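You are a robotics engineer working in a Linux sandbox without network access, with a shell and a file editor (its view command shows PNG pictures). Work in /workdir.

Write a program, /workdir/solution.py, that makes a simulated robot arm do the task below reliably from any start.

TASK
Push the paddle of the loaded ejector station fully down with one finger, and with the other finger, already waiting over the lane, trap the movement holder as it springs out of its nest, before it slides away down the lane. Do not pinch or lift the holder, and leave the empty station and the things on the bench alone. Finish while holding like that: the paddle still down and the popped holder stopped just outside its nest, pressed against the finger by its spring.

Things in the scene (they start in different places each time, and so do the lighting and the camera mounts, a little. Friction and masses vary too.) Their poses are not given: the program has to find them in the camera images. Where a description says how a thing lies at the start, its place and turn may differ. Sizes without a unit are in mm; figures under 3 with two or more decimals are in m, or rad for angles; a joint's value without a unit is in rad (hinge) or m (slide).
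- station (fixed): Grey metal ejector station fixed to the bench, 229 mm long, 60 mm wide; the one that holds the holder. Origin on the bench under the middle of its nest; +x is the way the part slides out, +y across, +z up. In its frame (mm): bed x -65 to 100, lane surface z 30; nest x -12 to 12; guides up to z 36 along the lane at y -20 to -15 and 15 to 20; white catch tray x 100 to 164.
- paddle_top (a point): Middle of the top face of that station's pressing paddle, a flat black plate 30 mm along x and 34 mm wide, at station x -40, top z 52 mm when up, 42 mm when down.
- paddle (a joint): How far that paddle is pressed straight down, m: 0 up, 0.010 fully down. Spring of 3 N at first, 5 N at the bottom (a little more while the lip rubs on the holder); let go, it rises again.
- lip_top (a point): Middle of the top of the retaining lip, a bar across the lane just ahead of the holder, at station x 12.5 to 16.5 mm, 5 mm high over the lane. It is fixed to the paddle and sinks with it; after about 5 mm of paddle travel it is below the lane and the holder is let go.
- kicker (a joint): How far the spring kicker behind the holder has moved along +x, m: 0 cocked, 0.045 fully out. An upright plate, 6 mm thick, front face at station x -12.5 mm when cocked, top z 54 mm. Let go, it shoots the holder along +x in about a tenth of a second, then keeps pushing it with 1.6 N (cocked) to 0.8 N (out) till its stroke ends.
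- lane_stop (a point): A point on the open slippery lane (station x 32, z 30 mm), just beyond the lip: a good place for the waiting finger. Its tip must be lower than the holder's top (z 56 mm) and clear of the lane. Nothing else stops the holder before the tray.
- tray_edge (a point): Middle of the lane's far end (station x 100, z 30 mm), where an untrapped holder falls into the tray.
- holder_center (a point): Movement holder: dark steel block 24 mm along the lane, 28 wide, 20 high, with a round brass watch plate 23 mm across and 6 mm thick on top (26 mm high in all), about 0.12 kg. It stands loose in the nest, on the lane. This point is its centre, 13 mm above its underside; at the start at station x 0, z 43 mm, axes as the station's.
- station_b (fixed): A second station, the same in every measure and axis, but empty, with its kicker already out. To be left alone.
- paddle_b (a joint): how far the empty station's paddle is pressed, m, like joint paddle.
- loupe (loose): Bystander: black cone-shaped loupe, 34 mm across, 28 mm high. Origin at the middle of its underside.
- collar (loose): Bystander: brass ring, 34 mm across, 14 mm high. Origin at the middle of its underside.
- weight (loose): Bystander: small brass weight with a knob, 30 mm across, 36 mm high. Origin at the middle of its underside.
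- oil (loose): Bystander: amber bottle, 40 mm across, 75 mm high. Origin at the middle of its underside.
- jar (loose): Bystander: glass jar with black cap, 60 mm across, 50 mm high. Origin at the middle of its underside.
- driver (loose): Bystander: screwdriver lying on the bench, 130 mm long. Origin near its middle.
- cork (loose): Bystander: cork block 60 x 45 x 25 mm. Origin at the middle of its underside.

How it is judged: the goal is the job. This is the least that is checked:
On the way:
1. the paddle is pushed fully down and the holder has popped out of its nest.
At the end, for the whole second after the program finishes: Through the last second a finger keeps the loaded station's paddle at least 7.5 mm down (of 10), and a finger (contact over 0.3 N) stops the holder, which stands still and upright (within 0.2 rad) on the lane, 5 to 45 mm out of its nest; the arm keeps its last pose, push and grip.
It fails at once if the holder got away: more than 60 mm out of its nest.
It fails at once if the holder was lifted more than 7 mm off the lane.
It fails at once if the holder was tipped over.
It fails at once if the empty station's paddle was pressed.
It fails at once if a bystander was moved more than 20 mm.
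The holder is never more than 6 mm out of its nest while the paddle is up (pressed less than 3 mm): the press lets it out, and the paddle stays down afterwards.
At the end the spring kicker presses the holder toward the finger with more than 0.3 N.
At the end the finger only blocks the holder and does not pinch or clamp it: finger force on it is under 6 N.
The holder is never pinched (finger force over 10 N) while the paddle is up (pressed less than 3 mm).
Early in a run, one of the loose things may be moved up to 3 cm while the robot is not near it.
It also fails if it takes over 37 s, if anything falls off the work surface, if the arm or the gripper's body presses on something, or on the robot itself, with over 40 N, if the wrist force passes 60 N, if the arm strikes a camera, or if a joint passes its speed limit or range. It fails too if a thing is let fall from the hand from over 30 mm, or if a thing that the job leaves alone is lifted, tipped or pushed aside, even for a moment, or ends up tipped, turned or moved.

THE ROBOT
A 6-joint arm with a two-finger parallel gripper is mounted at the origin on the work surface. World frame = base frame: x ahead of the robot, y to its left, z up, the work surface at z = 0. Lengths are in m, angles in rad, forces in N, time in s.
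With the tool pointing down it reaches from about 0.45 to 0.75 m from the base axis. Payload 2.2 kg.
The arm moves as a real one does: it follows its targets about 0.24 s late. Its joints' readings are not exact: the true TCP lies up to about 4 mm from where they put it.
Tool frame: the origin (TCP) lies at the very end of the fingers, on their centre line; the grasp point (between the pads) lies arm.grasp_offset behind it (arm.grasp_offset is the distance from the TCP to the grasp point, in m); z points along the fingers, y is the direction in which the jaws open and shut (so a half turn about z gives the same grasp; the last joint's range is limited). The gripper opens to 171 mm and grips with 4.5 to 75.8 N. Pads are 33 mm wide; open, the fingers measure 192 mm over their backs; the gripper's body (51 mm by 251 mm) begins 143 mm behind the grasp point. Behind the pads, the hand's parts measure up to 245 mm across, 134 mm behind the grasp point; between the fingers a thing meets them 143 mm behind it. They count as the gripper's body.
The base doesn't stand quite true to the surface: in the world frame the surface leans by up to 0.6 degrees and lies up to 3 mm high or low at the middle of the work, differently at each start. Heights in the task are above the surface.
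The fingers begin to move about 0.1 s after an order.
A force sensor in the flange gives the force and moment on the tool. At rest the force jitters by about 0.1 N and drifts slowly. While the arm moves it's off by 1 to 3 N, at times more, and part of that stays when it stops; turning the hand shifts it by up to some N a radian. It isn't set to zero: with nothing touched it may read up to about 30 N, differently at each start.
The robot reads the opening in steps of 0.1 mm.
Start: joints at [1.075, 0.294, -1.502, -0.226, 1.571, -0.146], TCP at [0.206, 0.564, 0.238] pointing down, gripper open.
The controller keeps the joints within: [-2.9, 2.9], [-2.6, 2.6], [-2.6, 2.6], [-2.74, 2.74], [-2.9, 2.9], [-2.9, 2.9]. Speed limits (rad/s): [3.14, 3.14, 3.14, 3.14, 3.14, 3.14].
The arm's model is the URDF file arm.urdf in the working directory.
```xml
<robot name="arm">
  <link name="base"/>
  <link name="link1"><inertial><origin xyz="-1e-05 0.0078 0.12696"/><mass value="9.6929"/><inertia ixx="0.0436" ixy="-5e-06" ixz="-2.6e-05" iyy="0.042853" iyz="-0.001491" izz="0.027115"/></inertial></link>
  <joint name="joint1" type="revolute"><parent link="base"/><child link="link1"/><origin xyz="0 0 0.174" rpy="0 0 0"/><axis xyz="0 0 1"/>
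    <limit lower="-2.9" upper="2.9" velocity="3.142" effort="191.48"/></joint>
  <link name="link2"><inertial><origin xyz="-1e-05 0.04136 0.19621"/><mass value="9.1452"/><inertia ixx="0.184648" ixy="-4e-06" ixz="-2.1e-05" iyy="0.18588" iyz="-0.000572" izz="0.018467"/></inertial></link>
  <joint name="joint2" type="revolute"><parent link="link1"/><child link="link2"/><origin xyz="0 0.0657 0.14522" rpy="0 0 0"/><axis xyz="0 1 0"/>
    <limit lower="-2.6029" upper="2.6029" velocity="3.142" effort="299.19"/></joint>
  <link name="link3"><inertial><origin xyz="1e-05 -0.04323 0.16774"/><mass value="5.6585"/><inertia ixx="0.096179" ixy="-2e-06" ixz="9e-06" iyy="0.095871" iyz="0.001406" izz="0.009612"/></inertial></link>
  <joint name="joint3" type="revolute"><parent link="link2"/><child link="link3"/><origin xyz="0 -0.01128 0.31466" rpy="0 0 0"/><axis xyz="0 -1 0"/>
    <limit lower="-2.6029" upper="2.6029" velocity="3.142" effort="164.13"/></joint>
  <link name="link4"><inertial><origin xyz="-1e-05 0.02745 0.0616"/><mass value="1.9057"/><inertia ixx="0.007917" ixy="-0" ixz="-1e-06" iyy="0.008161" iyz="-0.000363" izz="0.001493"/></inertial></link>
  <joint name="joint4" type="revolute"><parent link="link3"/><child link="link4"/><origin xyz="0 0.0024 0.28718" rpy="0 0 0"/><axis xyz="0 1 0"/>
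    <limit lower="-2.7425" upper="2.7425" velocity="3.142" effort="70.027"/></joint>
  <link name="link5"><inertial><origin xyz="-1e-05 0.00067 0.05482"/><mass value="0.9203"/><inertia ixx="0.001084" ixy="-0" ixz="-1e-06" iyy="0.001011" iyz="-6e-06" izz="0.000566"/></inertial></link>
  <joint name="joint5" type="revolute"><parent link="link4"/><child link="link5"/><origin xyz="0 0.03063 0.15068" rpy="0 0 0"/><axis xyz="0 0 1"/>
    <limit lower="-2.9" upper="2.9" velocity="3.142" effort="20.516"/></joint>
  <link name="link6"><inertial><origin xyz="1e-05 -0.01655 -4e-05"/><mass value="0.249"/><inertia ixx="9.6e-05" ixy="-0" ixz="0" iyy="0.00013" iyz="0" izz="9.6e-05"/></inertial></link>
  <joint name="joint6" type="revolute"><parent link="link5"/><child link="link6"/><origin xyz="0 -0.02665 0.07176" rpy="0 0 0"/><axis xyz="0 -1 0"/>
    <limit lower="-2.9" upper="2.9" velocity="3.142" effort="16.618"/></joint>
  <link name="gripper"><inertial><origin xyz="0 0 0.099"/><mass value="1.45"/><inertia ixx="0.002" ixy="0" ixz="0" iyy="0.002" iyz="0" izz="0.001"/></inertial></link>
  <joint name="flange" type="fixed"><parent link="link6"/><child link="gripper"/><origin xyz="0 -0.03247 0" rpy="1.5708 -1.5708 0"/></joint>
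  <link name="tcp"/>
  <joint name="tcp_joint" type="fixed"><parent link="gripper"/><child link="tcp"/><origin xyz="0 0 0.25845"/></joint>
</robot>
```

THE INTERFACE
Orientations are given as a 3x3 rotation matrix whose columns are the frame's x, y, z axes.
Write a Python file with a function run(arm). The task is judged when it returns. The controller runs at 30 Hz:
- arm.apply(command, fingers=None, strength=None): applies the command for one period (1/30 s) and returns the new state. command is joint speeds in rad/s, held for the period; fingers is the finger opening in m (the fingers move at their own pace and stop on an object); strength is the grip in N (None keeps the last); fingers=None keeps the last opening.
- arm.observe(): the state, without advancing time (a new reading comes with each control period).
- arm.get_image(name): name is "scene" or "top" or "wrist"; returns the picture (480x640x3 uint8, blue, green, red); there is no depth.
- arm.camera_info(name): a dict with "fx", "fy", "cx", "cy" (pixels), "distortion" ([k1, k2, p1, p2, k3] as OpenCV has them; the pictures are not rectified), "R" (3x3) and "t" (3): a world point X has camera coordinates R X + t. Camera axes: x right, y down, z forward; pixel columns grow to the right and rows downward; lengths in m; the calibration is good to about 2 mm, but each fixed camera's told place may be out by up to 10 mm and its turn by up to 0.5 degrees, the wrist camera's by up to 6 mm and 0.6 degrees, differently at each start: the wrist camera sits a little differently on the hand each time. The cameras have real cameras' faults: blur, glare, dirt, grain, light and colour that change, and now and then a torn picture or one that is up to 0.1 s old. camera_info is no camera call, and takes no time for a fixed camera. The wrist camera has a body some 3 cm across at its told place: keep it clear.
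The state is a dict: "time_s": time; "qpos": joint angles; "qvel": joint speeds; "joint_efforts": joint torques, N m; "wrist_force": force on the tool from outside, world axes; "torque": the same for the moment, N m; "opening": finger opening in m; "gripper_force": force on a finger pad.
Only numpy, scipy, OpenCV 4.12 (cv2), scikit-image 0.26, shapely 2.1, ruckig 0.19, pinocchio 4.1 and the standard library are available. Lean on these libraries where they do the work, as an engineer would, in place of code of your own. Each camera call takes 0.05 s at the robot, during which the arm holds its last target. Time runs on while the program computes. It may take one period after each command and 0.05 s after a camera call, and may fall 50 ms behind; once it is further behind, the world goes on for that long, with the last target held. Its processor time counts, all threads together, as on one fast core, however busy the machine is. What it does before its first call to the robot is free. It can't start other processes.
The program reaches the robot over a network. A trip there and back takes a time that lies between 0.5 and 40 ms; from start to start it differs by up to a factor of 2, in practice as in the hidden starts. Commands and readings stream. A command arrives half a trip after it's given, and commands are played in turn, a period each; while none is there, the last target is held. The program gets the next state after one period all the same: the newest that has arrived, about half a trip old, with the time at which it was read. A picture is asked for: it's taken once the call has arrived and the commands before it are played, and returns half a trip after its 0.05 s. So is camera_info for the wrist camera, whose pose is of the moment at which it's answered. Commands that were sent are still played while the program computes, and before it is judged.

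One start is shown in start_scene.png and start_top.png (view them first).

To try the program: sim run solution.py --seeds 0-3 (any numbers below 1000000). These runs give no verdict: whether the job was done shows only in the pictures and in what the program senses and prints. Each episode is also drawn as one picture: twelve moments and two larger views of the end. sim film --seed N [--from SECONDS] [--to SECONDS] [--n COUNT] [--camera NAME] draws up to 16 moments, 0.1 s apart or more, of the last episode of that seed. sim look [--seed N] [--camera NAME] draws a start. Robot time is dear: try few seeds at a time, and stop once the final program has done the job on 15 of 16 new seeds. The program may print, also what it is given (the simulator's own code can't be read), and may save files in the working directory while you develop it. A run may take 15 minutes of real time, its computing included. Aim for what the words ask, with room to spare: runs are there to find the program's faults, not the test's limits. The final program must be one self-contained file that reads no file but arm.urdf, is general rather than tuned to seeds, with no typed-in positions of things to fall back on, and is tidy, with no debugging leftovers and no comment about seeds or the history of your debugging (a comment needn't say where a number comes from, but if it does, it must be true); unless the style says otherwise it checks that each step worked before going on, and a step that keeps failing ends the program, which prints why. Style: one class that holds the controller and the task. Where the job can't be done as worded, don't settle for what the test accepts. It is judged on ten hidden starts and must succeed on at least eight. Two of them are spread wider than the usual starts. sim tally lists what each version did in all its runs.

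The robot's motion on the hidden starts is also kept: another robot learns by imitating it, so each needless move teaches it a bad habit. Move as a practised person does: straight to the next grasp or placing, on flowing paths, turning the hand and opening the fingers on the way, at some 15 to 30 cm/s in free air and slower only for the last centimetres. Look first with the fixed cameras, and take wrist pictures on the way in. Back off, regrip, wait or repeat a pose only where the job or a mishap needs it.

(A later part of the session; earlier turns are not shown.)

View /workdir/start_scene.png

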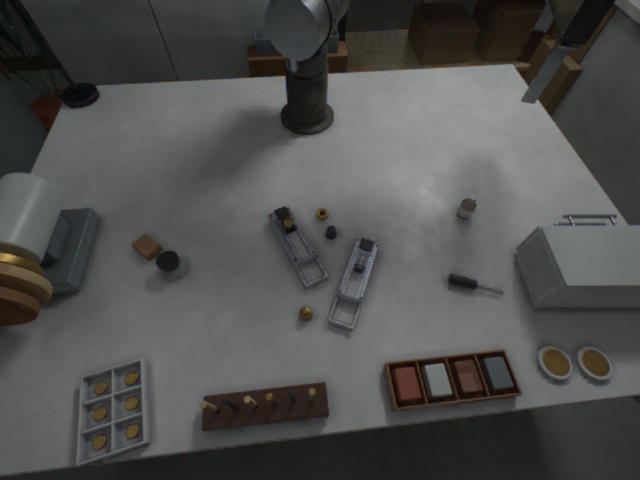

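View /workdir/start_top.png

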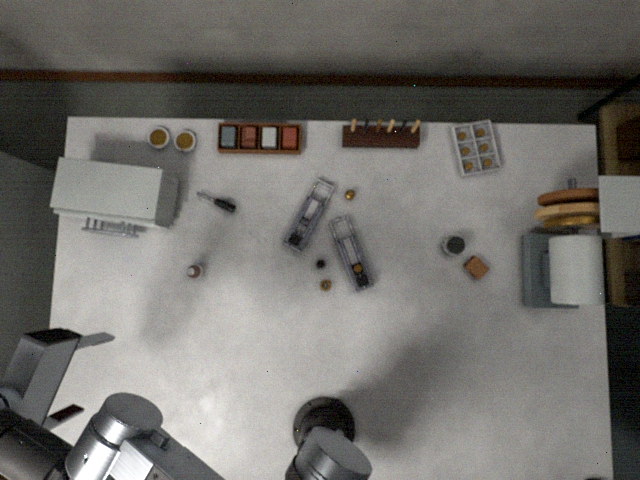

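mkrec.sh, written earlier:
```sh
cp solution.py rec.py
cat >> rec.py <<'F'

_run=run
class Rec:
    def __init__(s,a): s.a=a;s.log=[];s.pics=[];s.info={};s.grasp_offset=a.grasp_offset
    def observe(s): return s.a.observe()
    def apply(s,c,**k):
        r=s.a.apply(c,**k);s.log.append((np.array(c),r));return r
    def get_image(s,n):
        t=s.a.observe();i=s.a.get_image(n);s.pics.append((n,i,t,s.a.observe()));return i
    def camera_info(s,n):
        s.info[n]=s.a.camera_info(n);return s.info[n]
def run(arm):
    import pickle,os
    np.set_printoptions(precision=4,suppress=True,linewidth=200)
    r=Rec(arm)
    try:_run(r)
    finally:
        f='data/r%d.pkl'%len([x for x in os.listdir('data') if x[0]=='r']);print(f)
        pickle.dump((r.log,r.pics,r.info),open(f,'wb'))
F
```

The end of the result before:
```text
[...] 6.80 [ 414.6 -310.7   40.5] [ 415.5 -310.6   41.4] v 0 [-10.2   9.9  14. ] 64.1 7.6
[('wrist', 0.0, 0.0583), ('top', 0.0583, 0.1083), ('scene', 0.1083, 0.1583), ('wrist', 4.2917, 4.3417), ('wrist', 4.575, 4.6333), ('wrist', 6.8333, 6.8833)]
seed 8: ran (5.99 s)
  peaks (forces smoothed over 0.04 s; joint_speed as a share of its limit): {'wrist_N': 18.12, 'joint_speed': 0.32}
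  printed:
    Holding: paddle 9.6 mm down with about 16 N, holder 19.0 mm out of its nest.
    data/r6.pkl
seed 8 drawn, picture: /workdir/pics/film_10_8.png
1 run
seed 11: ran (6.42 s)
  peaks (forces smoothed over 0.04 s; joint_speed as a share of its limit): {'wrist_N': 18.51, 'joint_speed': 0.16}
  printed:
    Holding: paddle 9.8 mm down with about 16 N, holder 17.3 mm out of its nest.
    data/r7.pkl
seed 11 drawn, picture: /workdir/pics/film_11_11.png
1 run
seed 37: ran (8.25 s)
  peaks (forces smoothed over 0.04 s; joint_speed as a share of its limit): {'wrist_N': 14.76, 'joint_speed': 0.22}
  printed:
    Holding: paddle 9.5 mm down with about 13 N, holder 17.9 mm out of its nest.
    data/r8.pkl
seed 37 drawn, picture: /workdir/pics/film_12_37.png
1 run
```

```bash
cd /workdir; sim film --seed 35 --from 5.7 --to 6.8 --n 12 --camera wrist
```

View /workdir/pics/film_12_37.png

```text
picture: /workdir/pics/part_0_35.png
```

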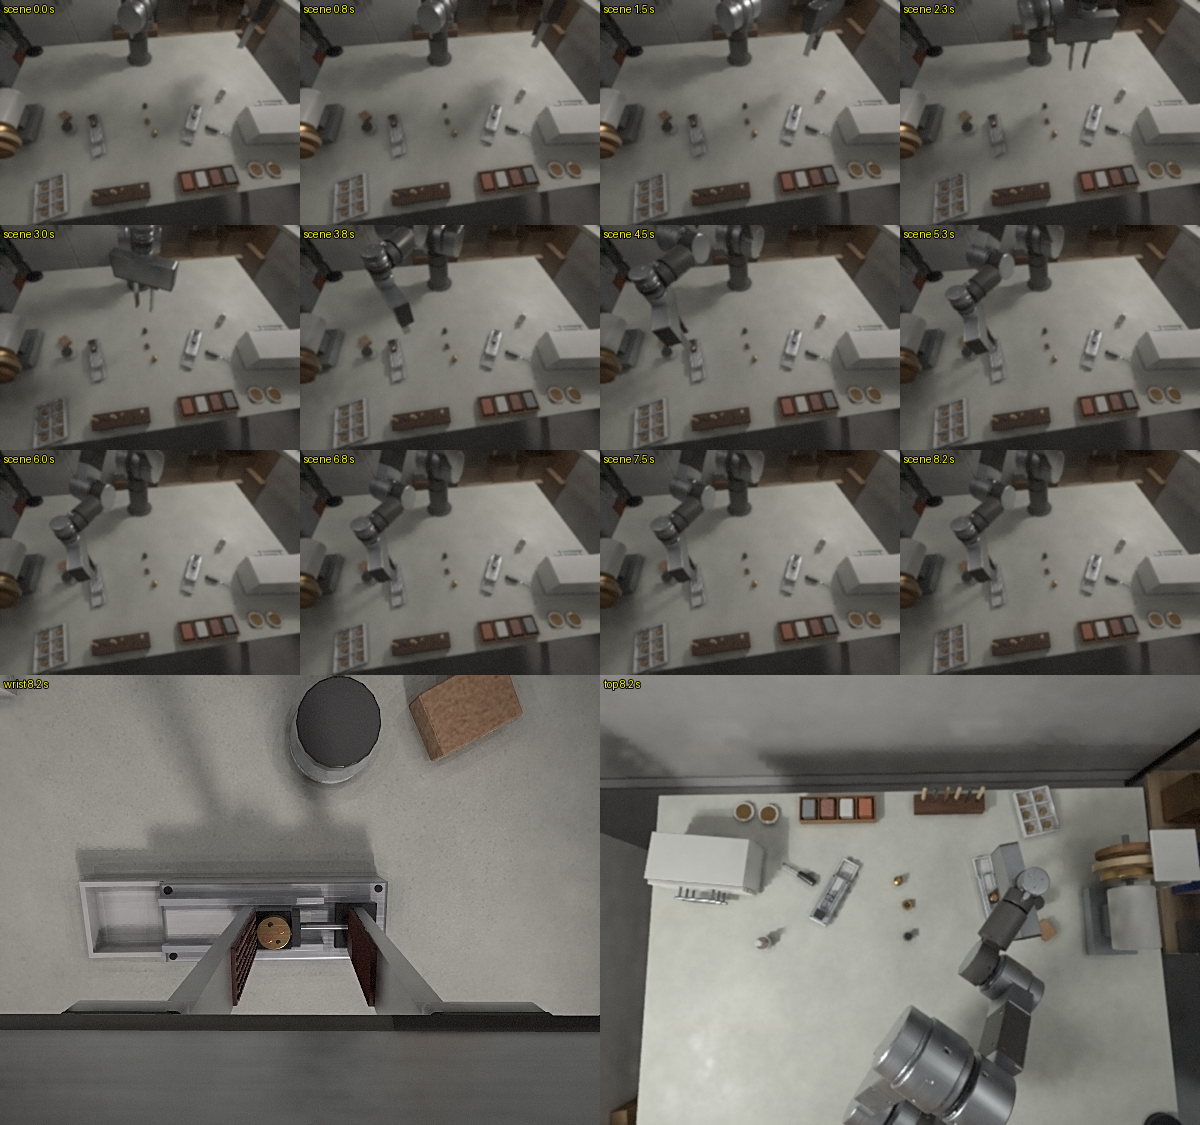

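View /workdir/pics/part_0_35.png

```bash
cd /workdir; cat solution.py; awk 'length>120' solution.py
```

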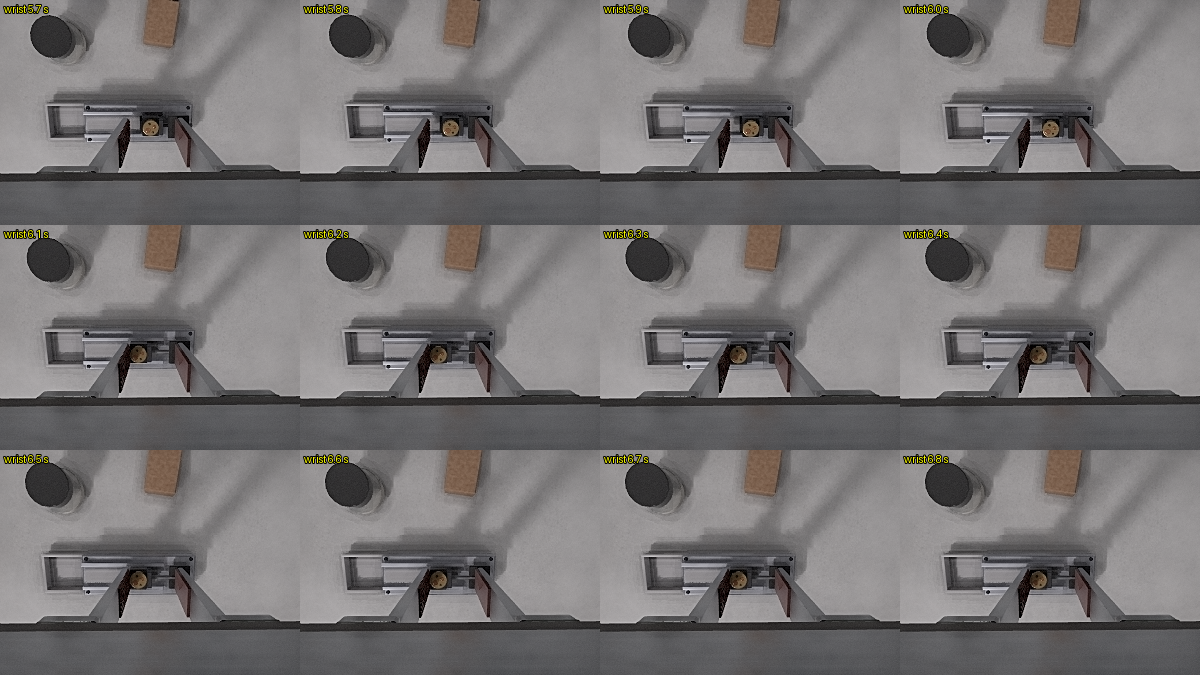

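```text
"""Press the loaded ejector's paddle with one finger and trap its holder with the other.

The fixed cameras find the loaded station. The hand glides there with its jaws along the
lane, corrects its aim from wrist pictures while it sinks, feels for the paddle and pushes
it to its end stop. The same stroke lowers the other finger into the lane.

A station pose is (x, y, z, yaw): the middle of the brass plate's top with the holder in
its nest, and the heading of the lane. Units are m, rad, s and N unless noted.
"""
from collections import deque

import cv2
import numpy as np
import pinocchio as pin
import ruckig
from skimage.feature import peak_local_max

DT = 1 / 30
START_JOINTS = np.array([1.075, 0.294, -1.502, -0.226, 1.571, -0.146])

# The station.
HOLDER_LENGTH = 0.024
PLATE_TOP = 0.056
PADDLE_TOP = 0.052
PADDLE_TRAVEL = 0.010
HOLDER_STILL_HELD = 0.003  # paddle travel up to which it is safe to let go again

# Its looks, in mm in its own frame. Lines are (from, to, height): along a shaded line the
# left side is the darker, along a plain one either may be. Rings are (centre, radius,
# height, 1 if dark inside or -1 if bright).
SHADED_LINES = [
    ((22, 12), (96, 12), 30), ((96, -12), (22, -12), 30), ((17, -11), (17, 11), 33),  # lane
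    ((-27, 17), (-53, 17), 52), ((-55, 15), (-55, -15), 52), ((-53, -17), (-27, -17), 52),  # paddle
]
RINGS = [
    ((0, 0), 11.5, 56, -1),  # brass plate
    *[((x, y), 2.5, 30, 1) for x in (-59, 94) for y in (-25, 25)],  # screws
]
PLAIN_LINES = [
    ((-60, 30), (96, 30), 30), ((-60, -30), (96, -30), 30), ((-65, -26), (-65, 26), 30),  # bed
    ((106, 30), (160, 30), 17), ((106, -30), (160, -30), 17), ((164, -26), (164, 26), 17),  # tray
]
EDGE_POINTS = 10
MIN_MATCH = 0.35
PICTURE_AGE = 0.065  # of a wrist picture, as a rule, when the call returns
SEARCH_CENTRE, SEARCH_HALF = (0.56, 0.0), (0.26, 0.50)  # the bench within the arm's reach

# The hand.
PAD_CORNER = np.array([-0.0154, -0.0006, -0.0045])  # a pad's visible corner, from the fingertip
JAWS_ALONG_X = np.array([[0, 1, 0], [1, 0, 0], [0, 0, -1.0]])  # and pointing down
OPENING = 0.064
STRENGTH = 40.0
TCP_ALONG_LANE = -0.003  # one tip on the paddle's middle, the other's face at station x 29 mm
TILT = 0.035  # sets the waiting tip 2 mm lower, so that it meets the holder near mid-height

# Motion.
GLIDE_SPEED = 0.27
SINK_SPEED = 0.11
PRESS_SPEED = 0.022
CREEP_SPEED = 0.002
SINK_ACCELERATION = 0.3
GLIDE_HEIGHT = 0.17  # where the glide turns downward, well above the tallest bystander
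CHECK_HEIGHT = 0.085  # the hand goes no lower until its aim is confirmed

# Forces. The pad reading is about half of the push on one fingertip.
TOUCH_PAD_FORCE = 0.7
STOP_PAD_FORCE = 4.0  # more than the paddle's spring and the holder give together
JAM_WRIST_FORCE = 15.0


class Ejector:
    """The arm's controller and the task. A step that keeps failing raises RuntimeError."""

    def __init__(self, arm):
        cv2.setNumThreads(1)
        self.arm = arm
        self.model = pin.buildModelFromUrdf("arm.urdf")
        self.data = self.model.createData()
        self.tcp = self.model.getFrameId("tcp")
        self.edges, self.dark_side = self.station_edges()

        # The servos start out aiming at START_JOINTS, though the readings may lie a little off.
        self.q = START_JOINTS.copy()
        hand = self.forward(self.q)
        heading = np.arctan2(hand.rotation[1, 1], hand.rotation[0, 1])

        # The hand's target: (x, y, yaw, tilt) from a trajectory generator, and a height.
        self.generator = ruckig.Ruckig(4, DT)
        self.plan, self.planned = ruckig.InputParameter(4), ruckig.OutputParameter(4)
        self.plan.current_position = self.plan.target_position = [*hand.translation[:2], heading, 0]
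        self.plan.max_velocity = [GLIDE_SPEED, GLIDE_SPEED, 1.2, 0.3]
        self.plan.max_acceleration = [0.5, 0.5, 2.5, 1]
        self.plan.max_jerk = [2.5, 2.5, 12, 5]
        self.plan.synchronization = ruckig.Synchronization.Phase
        self.height, self.sinking = hand.translation[2], 0.0

        self.station = None
        self.half_turns = 0  # between the lane's heading and the jaws'
        self.wrist_lens = self.hand_to_camera = None
        self.states = deque([arm.observe()], maxlen=30)

    # ------------------------------------------------------------------ control

    def forward(self, q):
        pin.framesForwardKinematics(self.model, self.data, q)
        return self.data.oMf[self.tcp].copy()

    def inverse(self, position, rotation):
        q = self.q
        for _ in range(3):
            hand = self.forward(q)
            error = np.r_[position - hand.translation, pin.log3(rotation @ hand.rotation.T)]
            jacobian = pin.computeFrameJacobian(self.model, self.data, q, self.tcp, pin.LOCAL_WORLD_ALIGNED)
            q = q + np.linalg.solve(jacobian, error)
        if np.abs(q - self.q).max() > 2.8 * DT or np.any(np.abs(q) > self.model.upperPositionLimit - 0.02):
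            raise RuntimeError("the path leaves the arm's range")
        return q

    def step(self, sinking=0.0):
        """Plays one period of the level plan, sinking at the given speed (rising if negative)."""
        self.generator.update(self.plan, self.planned)
        self.planned.pass_to_input(self.plan)
        gentle = SINK_ACCELERATION * DT
        self.sinking += np.clip(sinking - self.sinking, -3 * gentle, gentle)
        self.height -= self.sinking * DT
        x, y, yaw, tilt = self.plan.current_position
        q = self.inverse(np.array([x, y, self.height]), pin.rpy.rpyToMatrix(0, tilt, yaw) @ JAWS_ALONG_X)
        self.states.append(self.arm.apply((q - self.q) / DT, fingers=OPENING, strength=STRENGTH))
        self.q = q

    def sink(self, level, speed, end_speed=0.0):
        """One period of a descent at `speed` that has slowed to `end_speed` when it passes `level`."""
        room = max(self.height - level, 0)
        braking = min(np.sqrt(end_speed ** 2 + 2 * SINK_ACCELERATION * room), room / DT)
        self.step(np.clip(braking, end_speed, speed))

    def wait(self, seconds):
        for _ in range(round(seconds / DT)):
            self.step()

    def choose_turn(self):
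        """Picks the shortest turn that lays the jaws along the lane and leaves the last joint some room."""
        x, y, heading, _ = self.plan.current_position
        swing = np.arctan2(self.station[1], self.station[0]) - np.arctan2(y, x)
        turns = {n: self.station[3] + n * np.pi - heading for n in range(-2, 3)}
        room = self.model.upperPositionLimit[5] - 0.2
        self.half_turns = min((n for n in turns if abs(self.q[5] + swing - turns[n]) < room),
                              key=lambda n: abs(turns[n]))

    def aim(self):
        """Sends the hand over the station, one finger above the paddle and one above the lane."""
        x, y, _, yaw = self.station
        self.plan.target_position = [x + TCP_ALONG_LANE * np.cos(yaw), y + TCP_ALONG_LANE * np.sin(yaw),
                                     yaw + self.half_turns * np.pi, -TILT if self.half_turns % 2 else TILT]

    def way_left(self):
        return np.subtract(self.plan.target_position, self.plan.current_position)[:2]

    def hand_at(self, time):
        """The hand's pose at a recent moment, by the joint readings."""
        times = [state["time_s"] for state in self.states]
        joints = np.array([state["qpos"] for state in self.states])
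        return self.forward(np.array([np.interp(time, times, joint) for joint in joints.T]))

    def read_height(self):
        return self.forward(self.states[-1]["qpos"]).translation[2]

    def pad_force(self, samples=1):
        """The least of the last pad readings, which leaves out the spike of an impact."""
        return min(state["gripper_force"] for state in list(self.states)[-samples:])

    def lift_force(self, samples=1):
        return np.mean([state["wrist_force"][2] for state in list(self.states)[-samples:]])

    # ------------------------------------------------------------------- vision

    @staticmethod
    def lens(info):
        """The camera matrix, and the maps that take the distortion out of a picture."""
        matrix = np.array([[info["fx"], 0, info["cx"]], [0, info["fy"], info["cy"]], [0, 0, 1]])
        return matrix, cv2.initUndistortRectifyMap(matrix, np.asarray(info["distortion"]), None, matrix,
                                                   (640, 480), cv2.CV_16SC2)

    @staticmethod
    def view(image, lens, to_camera):
        """A rectified picture as log brightness and yellowness, with the camera's geometry."""
        matrix, maps = lens
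        image = cv2.remap(image, *maps, cv2.INTER_LINEAR, borderMode=cv2.BORDER_REPLICATE)
        blue, green, red = cv2.split(cv2.log(image.astype(np.float32) + 15))
        return {"light": cv2.GaussianBlur((blue + green + red) / 3, (0, 0), 0.7), "yellow": red - blue,
                "projection": matrix @ to_camera.homogeneous[:3], "eye": to_camera.inverse().translation}

    @staticmethod
    def station_edges():
        """Rows of points along the station's edges, from the plate's top, and the way to their dark side."""
        def line(a, b, z):
            left = np.cross([0, 0, 1], np.r_[b, 0] - np.r_[a, 0])
            return np.linspace([*a, z], [*b, z], EDGE_POINTS), np.tile(left / np.linalg.norm(left), (EDGE_POINTS, 1))

        def ring(centre, radius, z, dark_inside):
            angles = np.linspace(0, 2 * np.pi, EDGE_POINTS, endpoint=False)
            outward = np.c_[np.cos(angles), np.sin(angles), 0 * angles]
            return np.r_[centre, z] + radius * outward, -dark_inside * outward

        rows = [line(*e) for e in SHADED_LINES] + [ring(*e) for e in RINGS] + [line(*e) for e in PLAIN_LINES]
        points, dark_side = (np.vstack(part) for part in zip(*rows))
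        return points / 1000 - [0, 0, PLATE_TOP], dark_side

    @staticmethod
    def grid(*axes):
        return np.stack(np.meshgrid(*axes), -1).reshape(-1, len(axes))

    @staticmethod
    def contrasts(view, poses, points, to_dark):
        """For a model at each (x, y, z, yaw): how surely each of its edges shows, from -1 to 1."""
        frames = np.tile(np.eye(4), (len(poses), 1, 1))
        frames[:, :3, 3] = poses[:, :3]
        frames[:, 0, 0] = frames[:, 1, 1] = np.cos(poses[:, 3])
        frames[:, 1, 0], frames[:, 0, 1] = np.sin(poses[:, 3]), -np.sin(poses[:, 3])
        both_sides = np.vstack([points + to_dark, points - to_dark])
        u, v, w = np.float32(view["projection"] @ frames).transpose(1, 0, 2) @ np.float32(
            np.c_[both_sides, np.ones(len(both_sides))].T)
        light = cv2.remap(view["light"], u / w, v / w, cv2.INTER_LINEAR, borderMode=cv2.BORDER_REPLICATE)
        dark, bright = np.hsplit(light, 2)
        return np.tanh((bright - dark) / 0.12).reshape(len(poses), -1, EDGE_POINTS).mean(2)

    def best_pose(self, view, poses, margin):
        """Of the given station poses, the one whose edges show best, and its match up to 1."""
        edges = self.contrasts(view, poses, self.edges, margin * self.dark_side)
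        edges[:, -len(PLAIN_LINES):] = 0.7 * np.abs(edges[:, -len(PLAIN_LINES):])
        match = edges.mean(1)
        return poses[match.argmax()], match.max()

    @staticmethod
    def brass_spots(view, centre, half, height, cell, count):
        """Yellow spots of the plate's size in a level window, each with a weight from 0 to 1."""
        corner = np.subtract(centre, half)
        cell_to_world = np.array([[cell, 0, corner[0]], [0, cell, corner[1]], [0, 0, height], [0, 0, 1]])
        plan = cv2.warpPerspective(view["yellow"], view["projection"] @ cell_to_world,
                                   tuple(round(2 * h / cell) for h in half),
                                   flags=cv2.INTER_LINEAR | cv2.WARP_INVERSE_MAP, borderMode=cv2.BORDER_REPLICATE)
        spots = cv2.GaussianBlur(plan, (0, 0), 0.006 / cell) - cv2.GaussianBlur(plan, (0, 0), 0.014 / cell)
        peaks = peak_local_max(spots, round(0.015 / cell), threshold_abs=0.06, num_peaks=count)
        return [(np.r_[corner + cell * peak[::-1], height], min(1.0, spots[tuple(peak)] / 0.2)) for peak in peaks]

    def sightings(self, name):
        """Possible loaded stations in a fixed camera's picture, as (pose, match)."""
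        info = self.arm.camera_info(name)
        view = self.view(self.arm.get_image(name), self.lens(info), pin.SE3(info["R"], info["t"]))
        turns = self.grid([0], [0], [0], np.radians(np.arange(-180, 180, 3.0)))
        shifts = [-0.002, 0, 0.002]
        nudges = self.grid(shifts, shifts, [0], np.radians([-3, -1.5, 0, 1.5, 3]))
        found = []
        for spot, weight in self.brass_spots(view, SEARCH_CENTRE, SEARCH_HALF, PLATE_TOP, 0.002, 20):
            pose, _ = self.best_pose(view, np.r_[spot, 0] + turns, 0.004)
            pose, match = self.best_pose(view, pose + nudges, 0.003)
            found.append((pose, match * weight))
        return found

    def wrist_view(self):
        """A wrist picture, placed where the hand was when it was taken."""
        image = self.arm.get_image("wrist")
        self.states.append(self.arm.observe())
        hand = self.hand_at(self.states[-1]["time_s"] - PICTURE_AGE)
        return self.view(image, self.wrist_lens, self.hand_to_camera * hand.inverse())

    def measure_station(self):
        """The station's pose from one wrist picture, or None if it doesn't show."""
        view = self.wrist_view()
        three, five, nine, many = (np.linspace(-1, 1, n) for n in (3, 5, 9, 21))
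        stages = [(self.grid(three, three, nine, many) * [0.0015, 0.0015, 0.014, 0.18], 0.0022),
                  (self.grid(five, five, five, five) * [0.0015, 0.0015, 0.004, 0.02], 0.0012)]
        for spot, weight in self.brass_spots(view, self.station[:2], (0.06, 0.06), PLATE_TOP, 0.001, 2):
            # A change of height slides the plate along the line of sight, so its image stays put.
            axes = np.eye(4)
            axes[2, :3] = (spot - view["eye"]) / (spot - view["eye"])[2]
            pose = np.r_[spot, self.station[3]]
            for nudges, margin in stages:
                pose, match = self.best_pose(view, pose + nudges @ axes, margin)
            if match * weight > MIN_MATCH:
                # The station's size in the picture and its known height are about equally good guides.
                return pose + axes[2] * (PLATE_TOP - pose[2]) / 2
        return None

    def holder_travel(self):
        """How far the holder stands out of its nest in a wrist picture, or None if it doesn't show."""
        lane = np.array([np.cos(self.station[3]), np.sin(self.station[3])])
        for spot, _ in self.brass_spots(self.wrist_view(), self.station[:2] + 0.02 * lane, (0.05, 0.05),
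                                        self.station[2], 0.001, 3):
            shift = spot[:2] - self.station[:2]
            if abs(shift[1] * lane[0] - shift[0] * lane[1]) < 0.008:
                return shift @ lane
        return None

    # --------------------------------------------------------------------- task

    def calibrate_wrist_camera(self):
        """Corrects the camera's told place on the hand by where the open pads' corners show."""
        info = self.arm.camera_info("wrist")
        state = self.arm.observe()
        self.wrist_lens = self.lens(info)
        told = pin.SE3(info["R"], info["t"]) * self.forward(state["qpos"])
        points, into_pad = [], []
        for side in (-1, 1):
            corner = PAD_CORNER + [0, side * state["opening"] / 2, 0]
            points += [np.linspace(corner + [0.003, 0, 0], corner + [0.027, 0, 0], EDGE_POINTS),
                       np.linspace(corner - [0, 0, 0.004], corner - [0, 0, 0.035], EDGE_POINTS)]
            into_pad += [[0, side, 0], [1, 0, 0]]
        points, into_pad = np.vstack(points), np.repeat(into_pad, EDGE_POINTS, axis=0)
        for _ in range(3):
            view = self.view(self.arm.get_image("wrist"), self.wrist_lens, told)
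            shift = np.zeros(4)
            for reach, margin in ((0.010, 0.002), (0.0025, 0.0007)):
                shifts = shift + self.grid(*[np.linspace(-reach, reach, 11)] * 3, [0])
                match = self.contrasts(view, shifts, points, margin * into_pad).mean(1)
                shift = shifts[match >= match.max() - 0.02].mean(0)
            if match.max() > 0.6:
                self.hand_to_camera = told * pin.SE3(np.eye(3), shift[:3])
                return
        raise RuntimeError("the wrist camera doesn't show the finger pads")

    def find_station(self):
        """Takes the sighting that the two fixed cameras together support best."""
        for _ in range(3):
            top, scene = self.sightings("top"), self.sightings("scene")
            choices = top + scene
            for a, match_a in top:
                for b, match_b in scene:
                    gap = np.r_[b[:3] - a[:3], (b[3] - a[3] + np.pi) % (2 * np.pi) - np.pi]
                    if min(match_a, match_b) > 0 and np.hypot(*gap[:2]) < 0.04 and abs(gap[3]) < 0.2:
                        choices.append((a + gap * match_b / (match_a + match_b), match_a + match_b))
            pose, match = max(choices, key=lambda choice: choice[1], default=(None, 0))
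            if match > MIN_MATCH:
                self.station = pose
                return
        raise RuntimeError("the fixed cameras don't show a loaded station")

    def glide(self):
        """Goes straight to the station, sinking on the way and rounding into the descent."""
        self.choose_turn()
        self.aim()
        length = np.hypot(*self.way_left())
        axis_speed = GLIDE_SPEED * np.abs(self.way_left()).max() / length
        self.plan.max_velocity = [axis_speed, axis_speed, *self.plan.max_velocity[2:]]
        slope_speed = (self.height - GLIDE_HEIGHT) / (length / GLIDE_SPEED + 0.3)
        while np.hypot(*self.way_left()) > 0.015:
            self.sink(GLIDE_HEIGHT - 0.01, slope_speed)
        while np.hypot(*self.way_left()) > 1e-4:
            self.sink(CHECK_HEIGHT, SINK_SPEED)

    def line_up(self):
        """Corrects the aim while sinking, until two wrist pictures agree."""
        previous = None
        for periods in [3] + [7] * 7:
            for _ in range(periods):
                self.sink(CHECK_HEIGHT, SINK_SPEED)
            pose = self.measure_station()
            if pose is None:
                continue
            self.station = pose
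            self.aim()
            if previous is not None and np.hypot(*(pose - previous)[:2]) < 0.004:
                return
            previous = pose
        raise RuntimeError("the wrist camera gives no steady view of the loaded station")

    def press(self):
        """Sinks onto the paddle and pushes until it stops. Returns how far it gave way."""
        expected = self.station[2] - PLATE_TOP + PADDLE_TOP - TILT * OPENING / 2
        jammed = self.lift_force(10) + JAM_WRIST_FORCE
        while self.pad_force() < TOUCH_PAD_FORCE:
            if self.height < expected - 0.018 or self.lift_force() > jammed:
                return 0.0
            self.sink(expected + 0.007, SINK_SPEED, PRESS_SPEED)
        # The arm is stiff and follows late, so its target slows down before the stop can be felt.
        touch = self.read_height()
        bottom = touch - PADDLE_TRAVEL
        while self.pad_force(2) < STOP_PAD_FORCE and self.lift_force(2) < jammed and self.height > bottom - 0.004:
            self.sink(bottom + 0.0005, PRESS_SPEED, CREEP_SPEED)
        return touch - self.read_height()

    def back_off(self):
        while self.height < CHECK_HEIGHT:
            self.step(-SINK_SPEED)
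        self.wait(0.4)

    def check_hold(self, travel):
        """Makes sure that the paddle lies on its stop and the holder against the waiting finger."""
        self.wait(0.3)
        if travel < 0.8 * PADDLE_TRAVEL or self.pad_force(2) < STOP_PAD_FORCE:
            raise RuntimeError(f"the paddle gave {travel * 1000:.1f} mm but is not felt on its end stop")
        at_finger = TCP_ALONG_LANE + OPENING / 2 - HOLDER_LENGTH / 2
        for _ in range(3):
            out = self.holder_travel()
            if out is not None and abs(out - at_finger) < 0.007:
                print(f"Holding: paddle {travel * 1000:.1f} mm down with about {2 * self.pad_force():.0f} N, "
                      f"holder {out * 1000:.1f} mm out of its nest.")
                return
            self.wait(0.2)
        raise RuntimeError("the paddle is down, but the holder is not seen at the waiting finger")

    def work(self):
        self.calibrate_wrist_camera()
        self.find_station()
        self.glide()
        for _ in range(3):
            self.line_up()
            travel = self.press()
            if travel > HOLDER_STILL_HELD:
                self.check_hold(travel)
                return
            print("The paddle did not give way; backing off.")
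            self.back_off()
        raise RuntimeError("the finger keeps missing the paddle")


def run(arm):
    try:
        Ejector(arm).work()
    except RuntimeError as reason:
        print("Stopped:", reason)
```

```bash
cd /workdir; sed 's/^        jammed = self.lift_force(10)/        self.n = getattr(self, "n", 0) + 1; expected += 0.03 * (self.n == 1)\n&/' solution.py > miss.py; sim run miss.py --seeds 20; sim run solution.py --seeds 1000-1007
```

```text
seed 20: ran (9.96 s)
  peaks (forces smoothed over 0.04 s; joint_speed as a share of its limit): {'wrist_N': 20.98, 'joint_speed': 0.26}
  printed:
    The paddle did not give way; backing off.
    Holding: paddle 9.4 mm down with about 18 N, holder 18.0 mm out of its nest.
seed 20 drawn, picture: /workdir/pics/film_13_20.png
1 run
seed 1000: ran (7.99 s)
  peaks (forces smoothed over 0.04 s; joint_speed as a share of its limit): {'wrist_N': 19.12, 'joint_speed': 0.25}
  printed:
    Holding: paddle 9.8 mm down with about 17 N, holder 17.8 mm out of its nest.
seed 1001: ran (7.19 s)
  peaks (forces smoothed over 0.04 s; joint_speed as a share of its limit): {'wrist_N': 15.47, 'joint_speed': 0.26}
  printed:
    Holding: paddle 9.5 mm down with about 14 N, holder 17.1 mm out of its nest.
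seed 1002: ran (7.62 s)
  peaks (forces smoothed over 0.04 s; joint_speed as a share of its limit): {'wrist_N': 19.29, 'joint_speed': 0.24}
  printed:
    Holding: paddle 9.3 mm down with about 17 N, holder 17.8 mm out of its nest.
seed 1003: ran (6.98 s)
  peaks (forces smoothed over 0.04 s; joint_speed as a share of its limit): {'wrist_N': 17.84, 'joint_speed': 0.25}
  printed:
    Holding: paddle 9.9 mm down with about 15 N, holder 18.2 mm out of its nest.
seed 1004: ran (6.78 s)
  peaks (forces smoothed over 0.04 s; joint_speed as a share of its limit): {'wrist_N': 18.23, 'joint_speed': 0.21}
  printed:
    Holding: paddle 10.0 mm down with about 16 N, holder 18.8 mm out of its nest.
seed 1005: ran (6.29 s)
  peaks (forces smoothed over 0.04 s; joint_speed as a share of its limit): {'wrist_N': 18.26, 'joint_speed': 0.27}
  printed:
    Holding: paddle 9.6 mm down with about 16 N, holder 17.9 mm out of its nest.
seed 1006: ran (8.32 s)
  peaks (forces smoothed over 0.04 s; joint_speed as a share of its limit): {'wrist_N': 17.57, 'joint_speed': 0.23}
  printed:
    Holding: paddle 9.7 mm down with about 15 N, holder 17.8 mm out of its nest.
seed 1007: ran (8.26 s)
  peaks (forces smoothed over 0.04 s; joint_speed as a share of its limit): {'wrist_N': 17.38, 'joint_speed': 0.23}
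  printed:
    Holding: paddle 9.7 mm down with about 15 N, holder 17.5 mm out of its nest.
seed 1000 drawn, picture: /workdir/pics/film_21_1000.png
seed 1001 drawn, picture: /workdir/pics/film_21_1001.png
seed 1002 drawn, picture: /workdir/pics/film_21_1002.png
seed 1003 drawn, picture: /workdir/pics/film_21_1003.png
seed 1004 drawn, picture: /workdir/pics/film_21_1004.png
seed 1005 drawn, picture: /workdir/pics/film_21_1005.png
seed 1006 drawn, picture: /workdir/pics/film_21_1006.png
seed 1007 drawn, picture: /workdir/pics/film_21_1007.png
8 run
```

```bash
cd /workdir; sim run solution.py --seeds 1008-1015; sim tally; python -c "
import cv2,numpy as np,glob
ims=[cv2.imread(glob.glob(f'pics/film_*_{s}.png')[0])[840:1010,190:490] for s in range(1000,1016)]
ims=[cv2.resize(i,None,fx=1.6,fy=1.6,interpolation=cv2.INTER_CUBIC) for i in ims]
cv2.imwrite('m.png',np.vstack([np.hstack(ims[i:i+4]) for i in range(0,16,4)]))"
```

View /workdir/m.png

```text
seed 1008: ran (8.16 s)
  peaks (forces smoothed over 0.04 s; joint_speed as a share of its limit): {'wrist_N': 16.09, 'joint_speed': 0.28}
  printed:
    Holding: paddle 9.7 mm down with about 14 N, holder 18.2 mm out of its nest.
seed 1009: ran (6.19 s)
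  peaks (forces smoothed over 0.04 s; joint_speed as a share of its limit): {'wrist_N': 16.38, 'joint_speed': 0.19}
  printed:
    Holding: paddle 9.4 mm down with about 15 N, holder 17.6 mm out of its nest.
seed 1010: ran (8.18 s)
  peaks (forces smoothed over 0.04 s; joint_speed as a share of its limit): {'wrist_N': 14.71, 'joint_speed': 0.27}
  printed:
    Holding: paddle 9.9 mm down with about 13 N, holder 16.9 mm out of its nest.
seed 1011: ran (7.62 s)
  peaks (forces smoothed over 0.04 s; joint_speed as a share of its limit): {'wrist_N': 19.34, 'joint_speed': 0.21}
  printed:
    Holding: paddle 9.4 mm down with about 17 N, holder 17.4 mm out of its nest.
seed 1012: ran (6.25 s)
  peaks (forces smoothed over 0.04 s; joint_speed as a share of its limit): {'wrist_N': 20.88, 'joint_speed': 0.31}
  printed:
    Holding: paddle 9.3 mm down with about 18 N, holder 17.5 mm out of its nest.
seed 1013: ran (6.62 s)
  peaks (forces smoothed over 0.04 s; joint_speed as a share of its limit): {'wrist_N': 18.4, 'joint_speed': 0.22}
  printed:
    Holding: paddle 9.9 mm down with about 16 N, holder 18.0 mm out of its nest.
seed 1014: ran (7.96 s)
  peaks (forces smoothed over 0.04 s; joint_speed as a share of its limit): {'wrist_N': 17.07, 'joint_speed': 0.29}
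  printed:
    Holding: paddle 9.5 mm down with about 15 N, holder 18.2 mm out of its nest.
seed 1015: ran (8.08 s)
  peaks (forces smoothed over 0.04 s; joint_speed as a share of its limit): {'wrist_N': 19.49, 'joint_speed': 0.25}
  printed:
    Holding: paddle 9.4 mm down with about 17 N, holder 17.9 mm out of its nest.
seed 1008 drawn, picture: /workdir/pics/film_29_1008.png
seed 1009 drawn, picture: /workdir/pics/film_29_1009.png
seed 1010 drawn, picture: /workdir/pics/film_29_1010.png
seed 1011 drawn, picture: /workdir/pics/film_29_1011.png
seed 1012 drawn, picture: /workdir/pics/film_29_1012.png
seed 1013 drawn, picture: /workdir/pics/film_29_1013.png
seed 1014 drawn, picture: /workdir/pics/film_29_1014.png
seed 1015 drawn, picture: /workdir/pics/film_29_1015.png
8 run
version 1, probe0.py: 2 runs, on seeds 0-1; peak wrist force 0 N, highest fall 0 mm, largest shift of a thing to be left alone 0 mm
version 2, probe1.py: 1 runs, on seeds 1; peak wrist force 1 N, highest fall 0 mm, largest shift of a thing to be left alone 0 mm
version 3, rec.py: 1 runs, on seeds 1; peak wrist force 60 N, highest fall 0 mm, largest shift of a thing to be left alone 0 mm
version 4, rec.py: 4 runs, on seeds 2-5; peak wrist force 17 N, highest fall 0 mm, largest shift of a thing to be left alone 0 mm
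version 5, rec.py: 3 runs, on seeds 8,11,35; peak wrist force 18 N, highest fall 0 mm, largest shift of a thing to be left alone 0 mm
version 6, flip.py: 1 runs, on seeds 37; peak wrist force 15 N, highest fall 0 mm, largest shift of a thing to be left alone 0 mm
version 7, miss.py: 1 runs, on seeds 20; peak wrist force 21 N, highest fall 0 mm, largest shift of a thing to be left alone 0 mm
version 8, solution.py as it stands: 16 runs, on seeds 1000-1015; peak wrist force 21 N, highest fall 0 mm, largest shift of a thing to be left alone 0 mm
```

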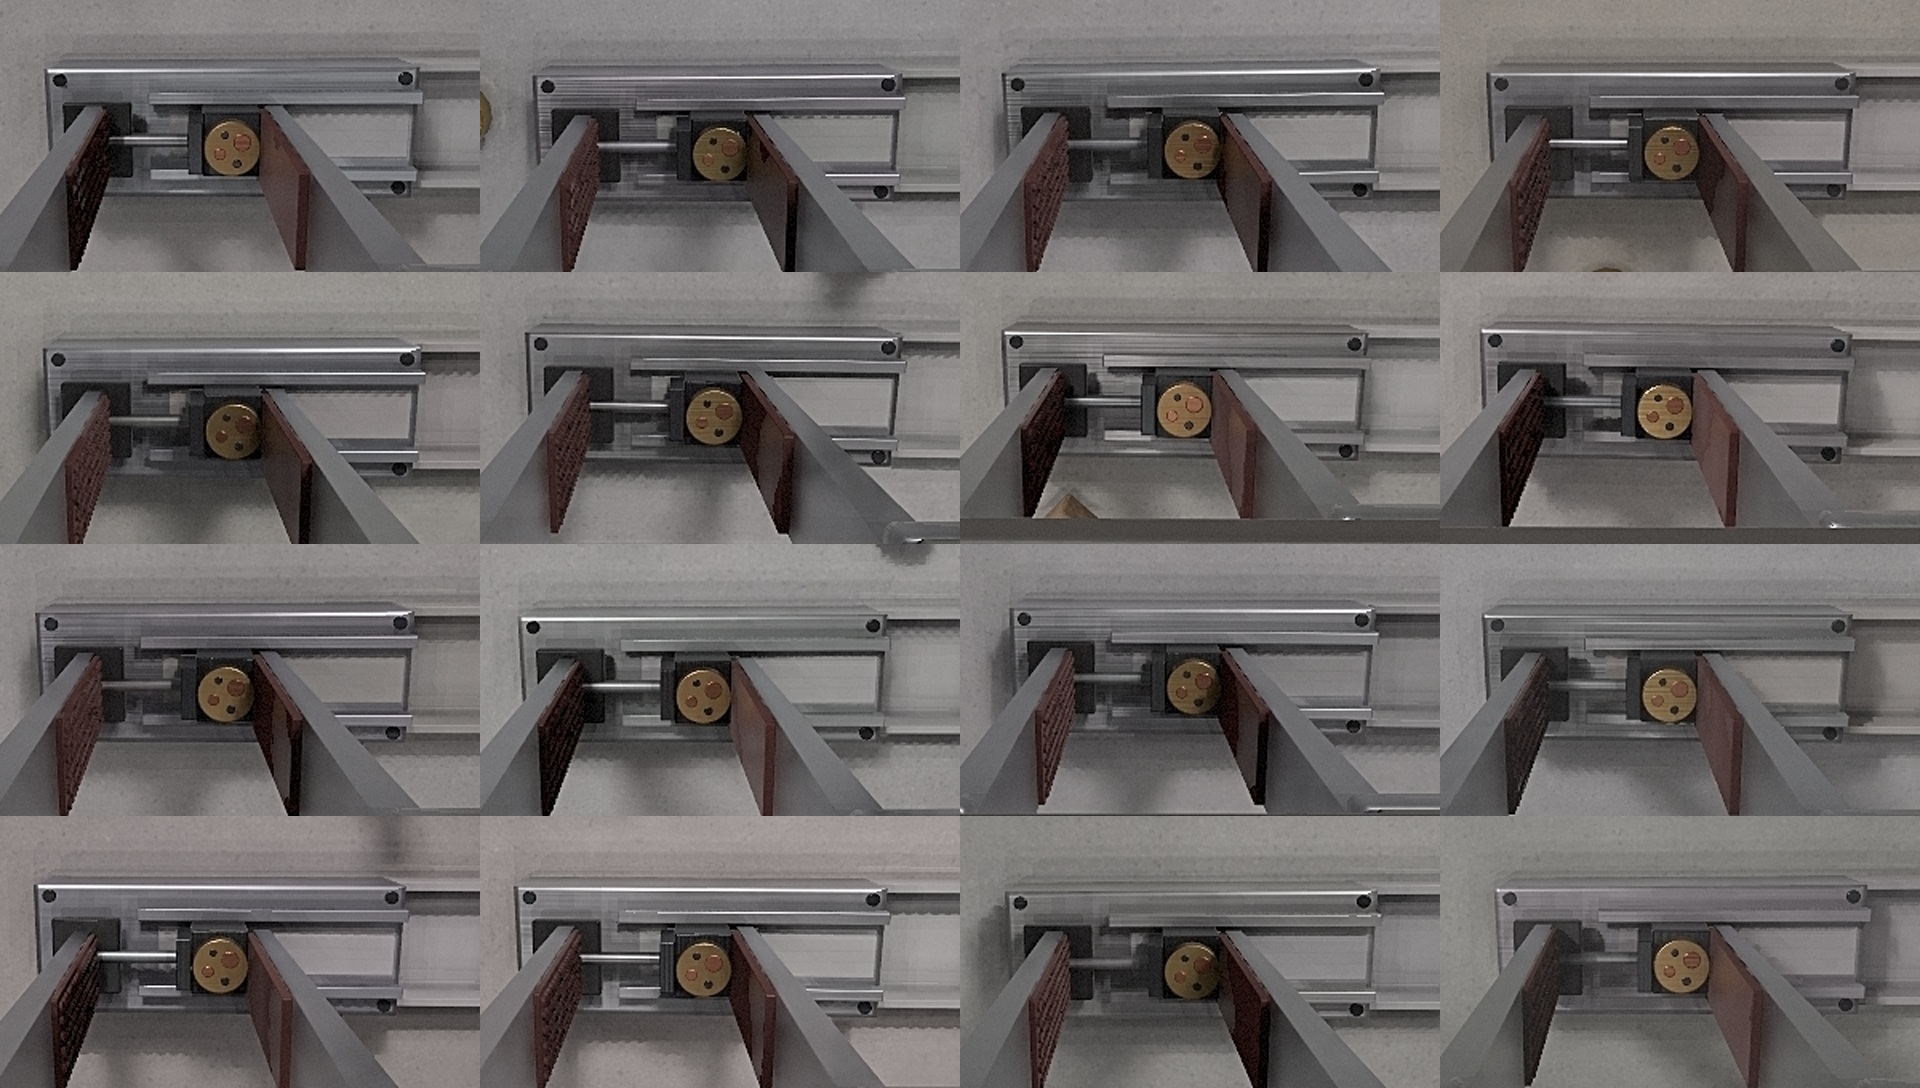

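```bash
cd /workdir; rm -rf data looks __pycache__ a.py an.py flip.py miss.py mkrec.sh ov.py probe?.py rec.py t.py t?.py v.py v2.py m.png m2.png w?.png; ls
```

```text
arm.urdf
pics
solution.py
start_scene.png
start_top.png
```

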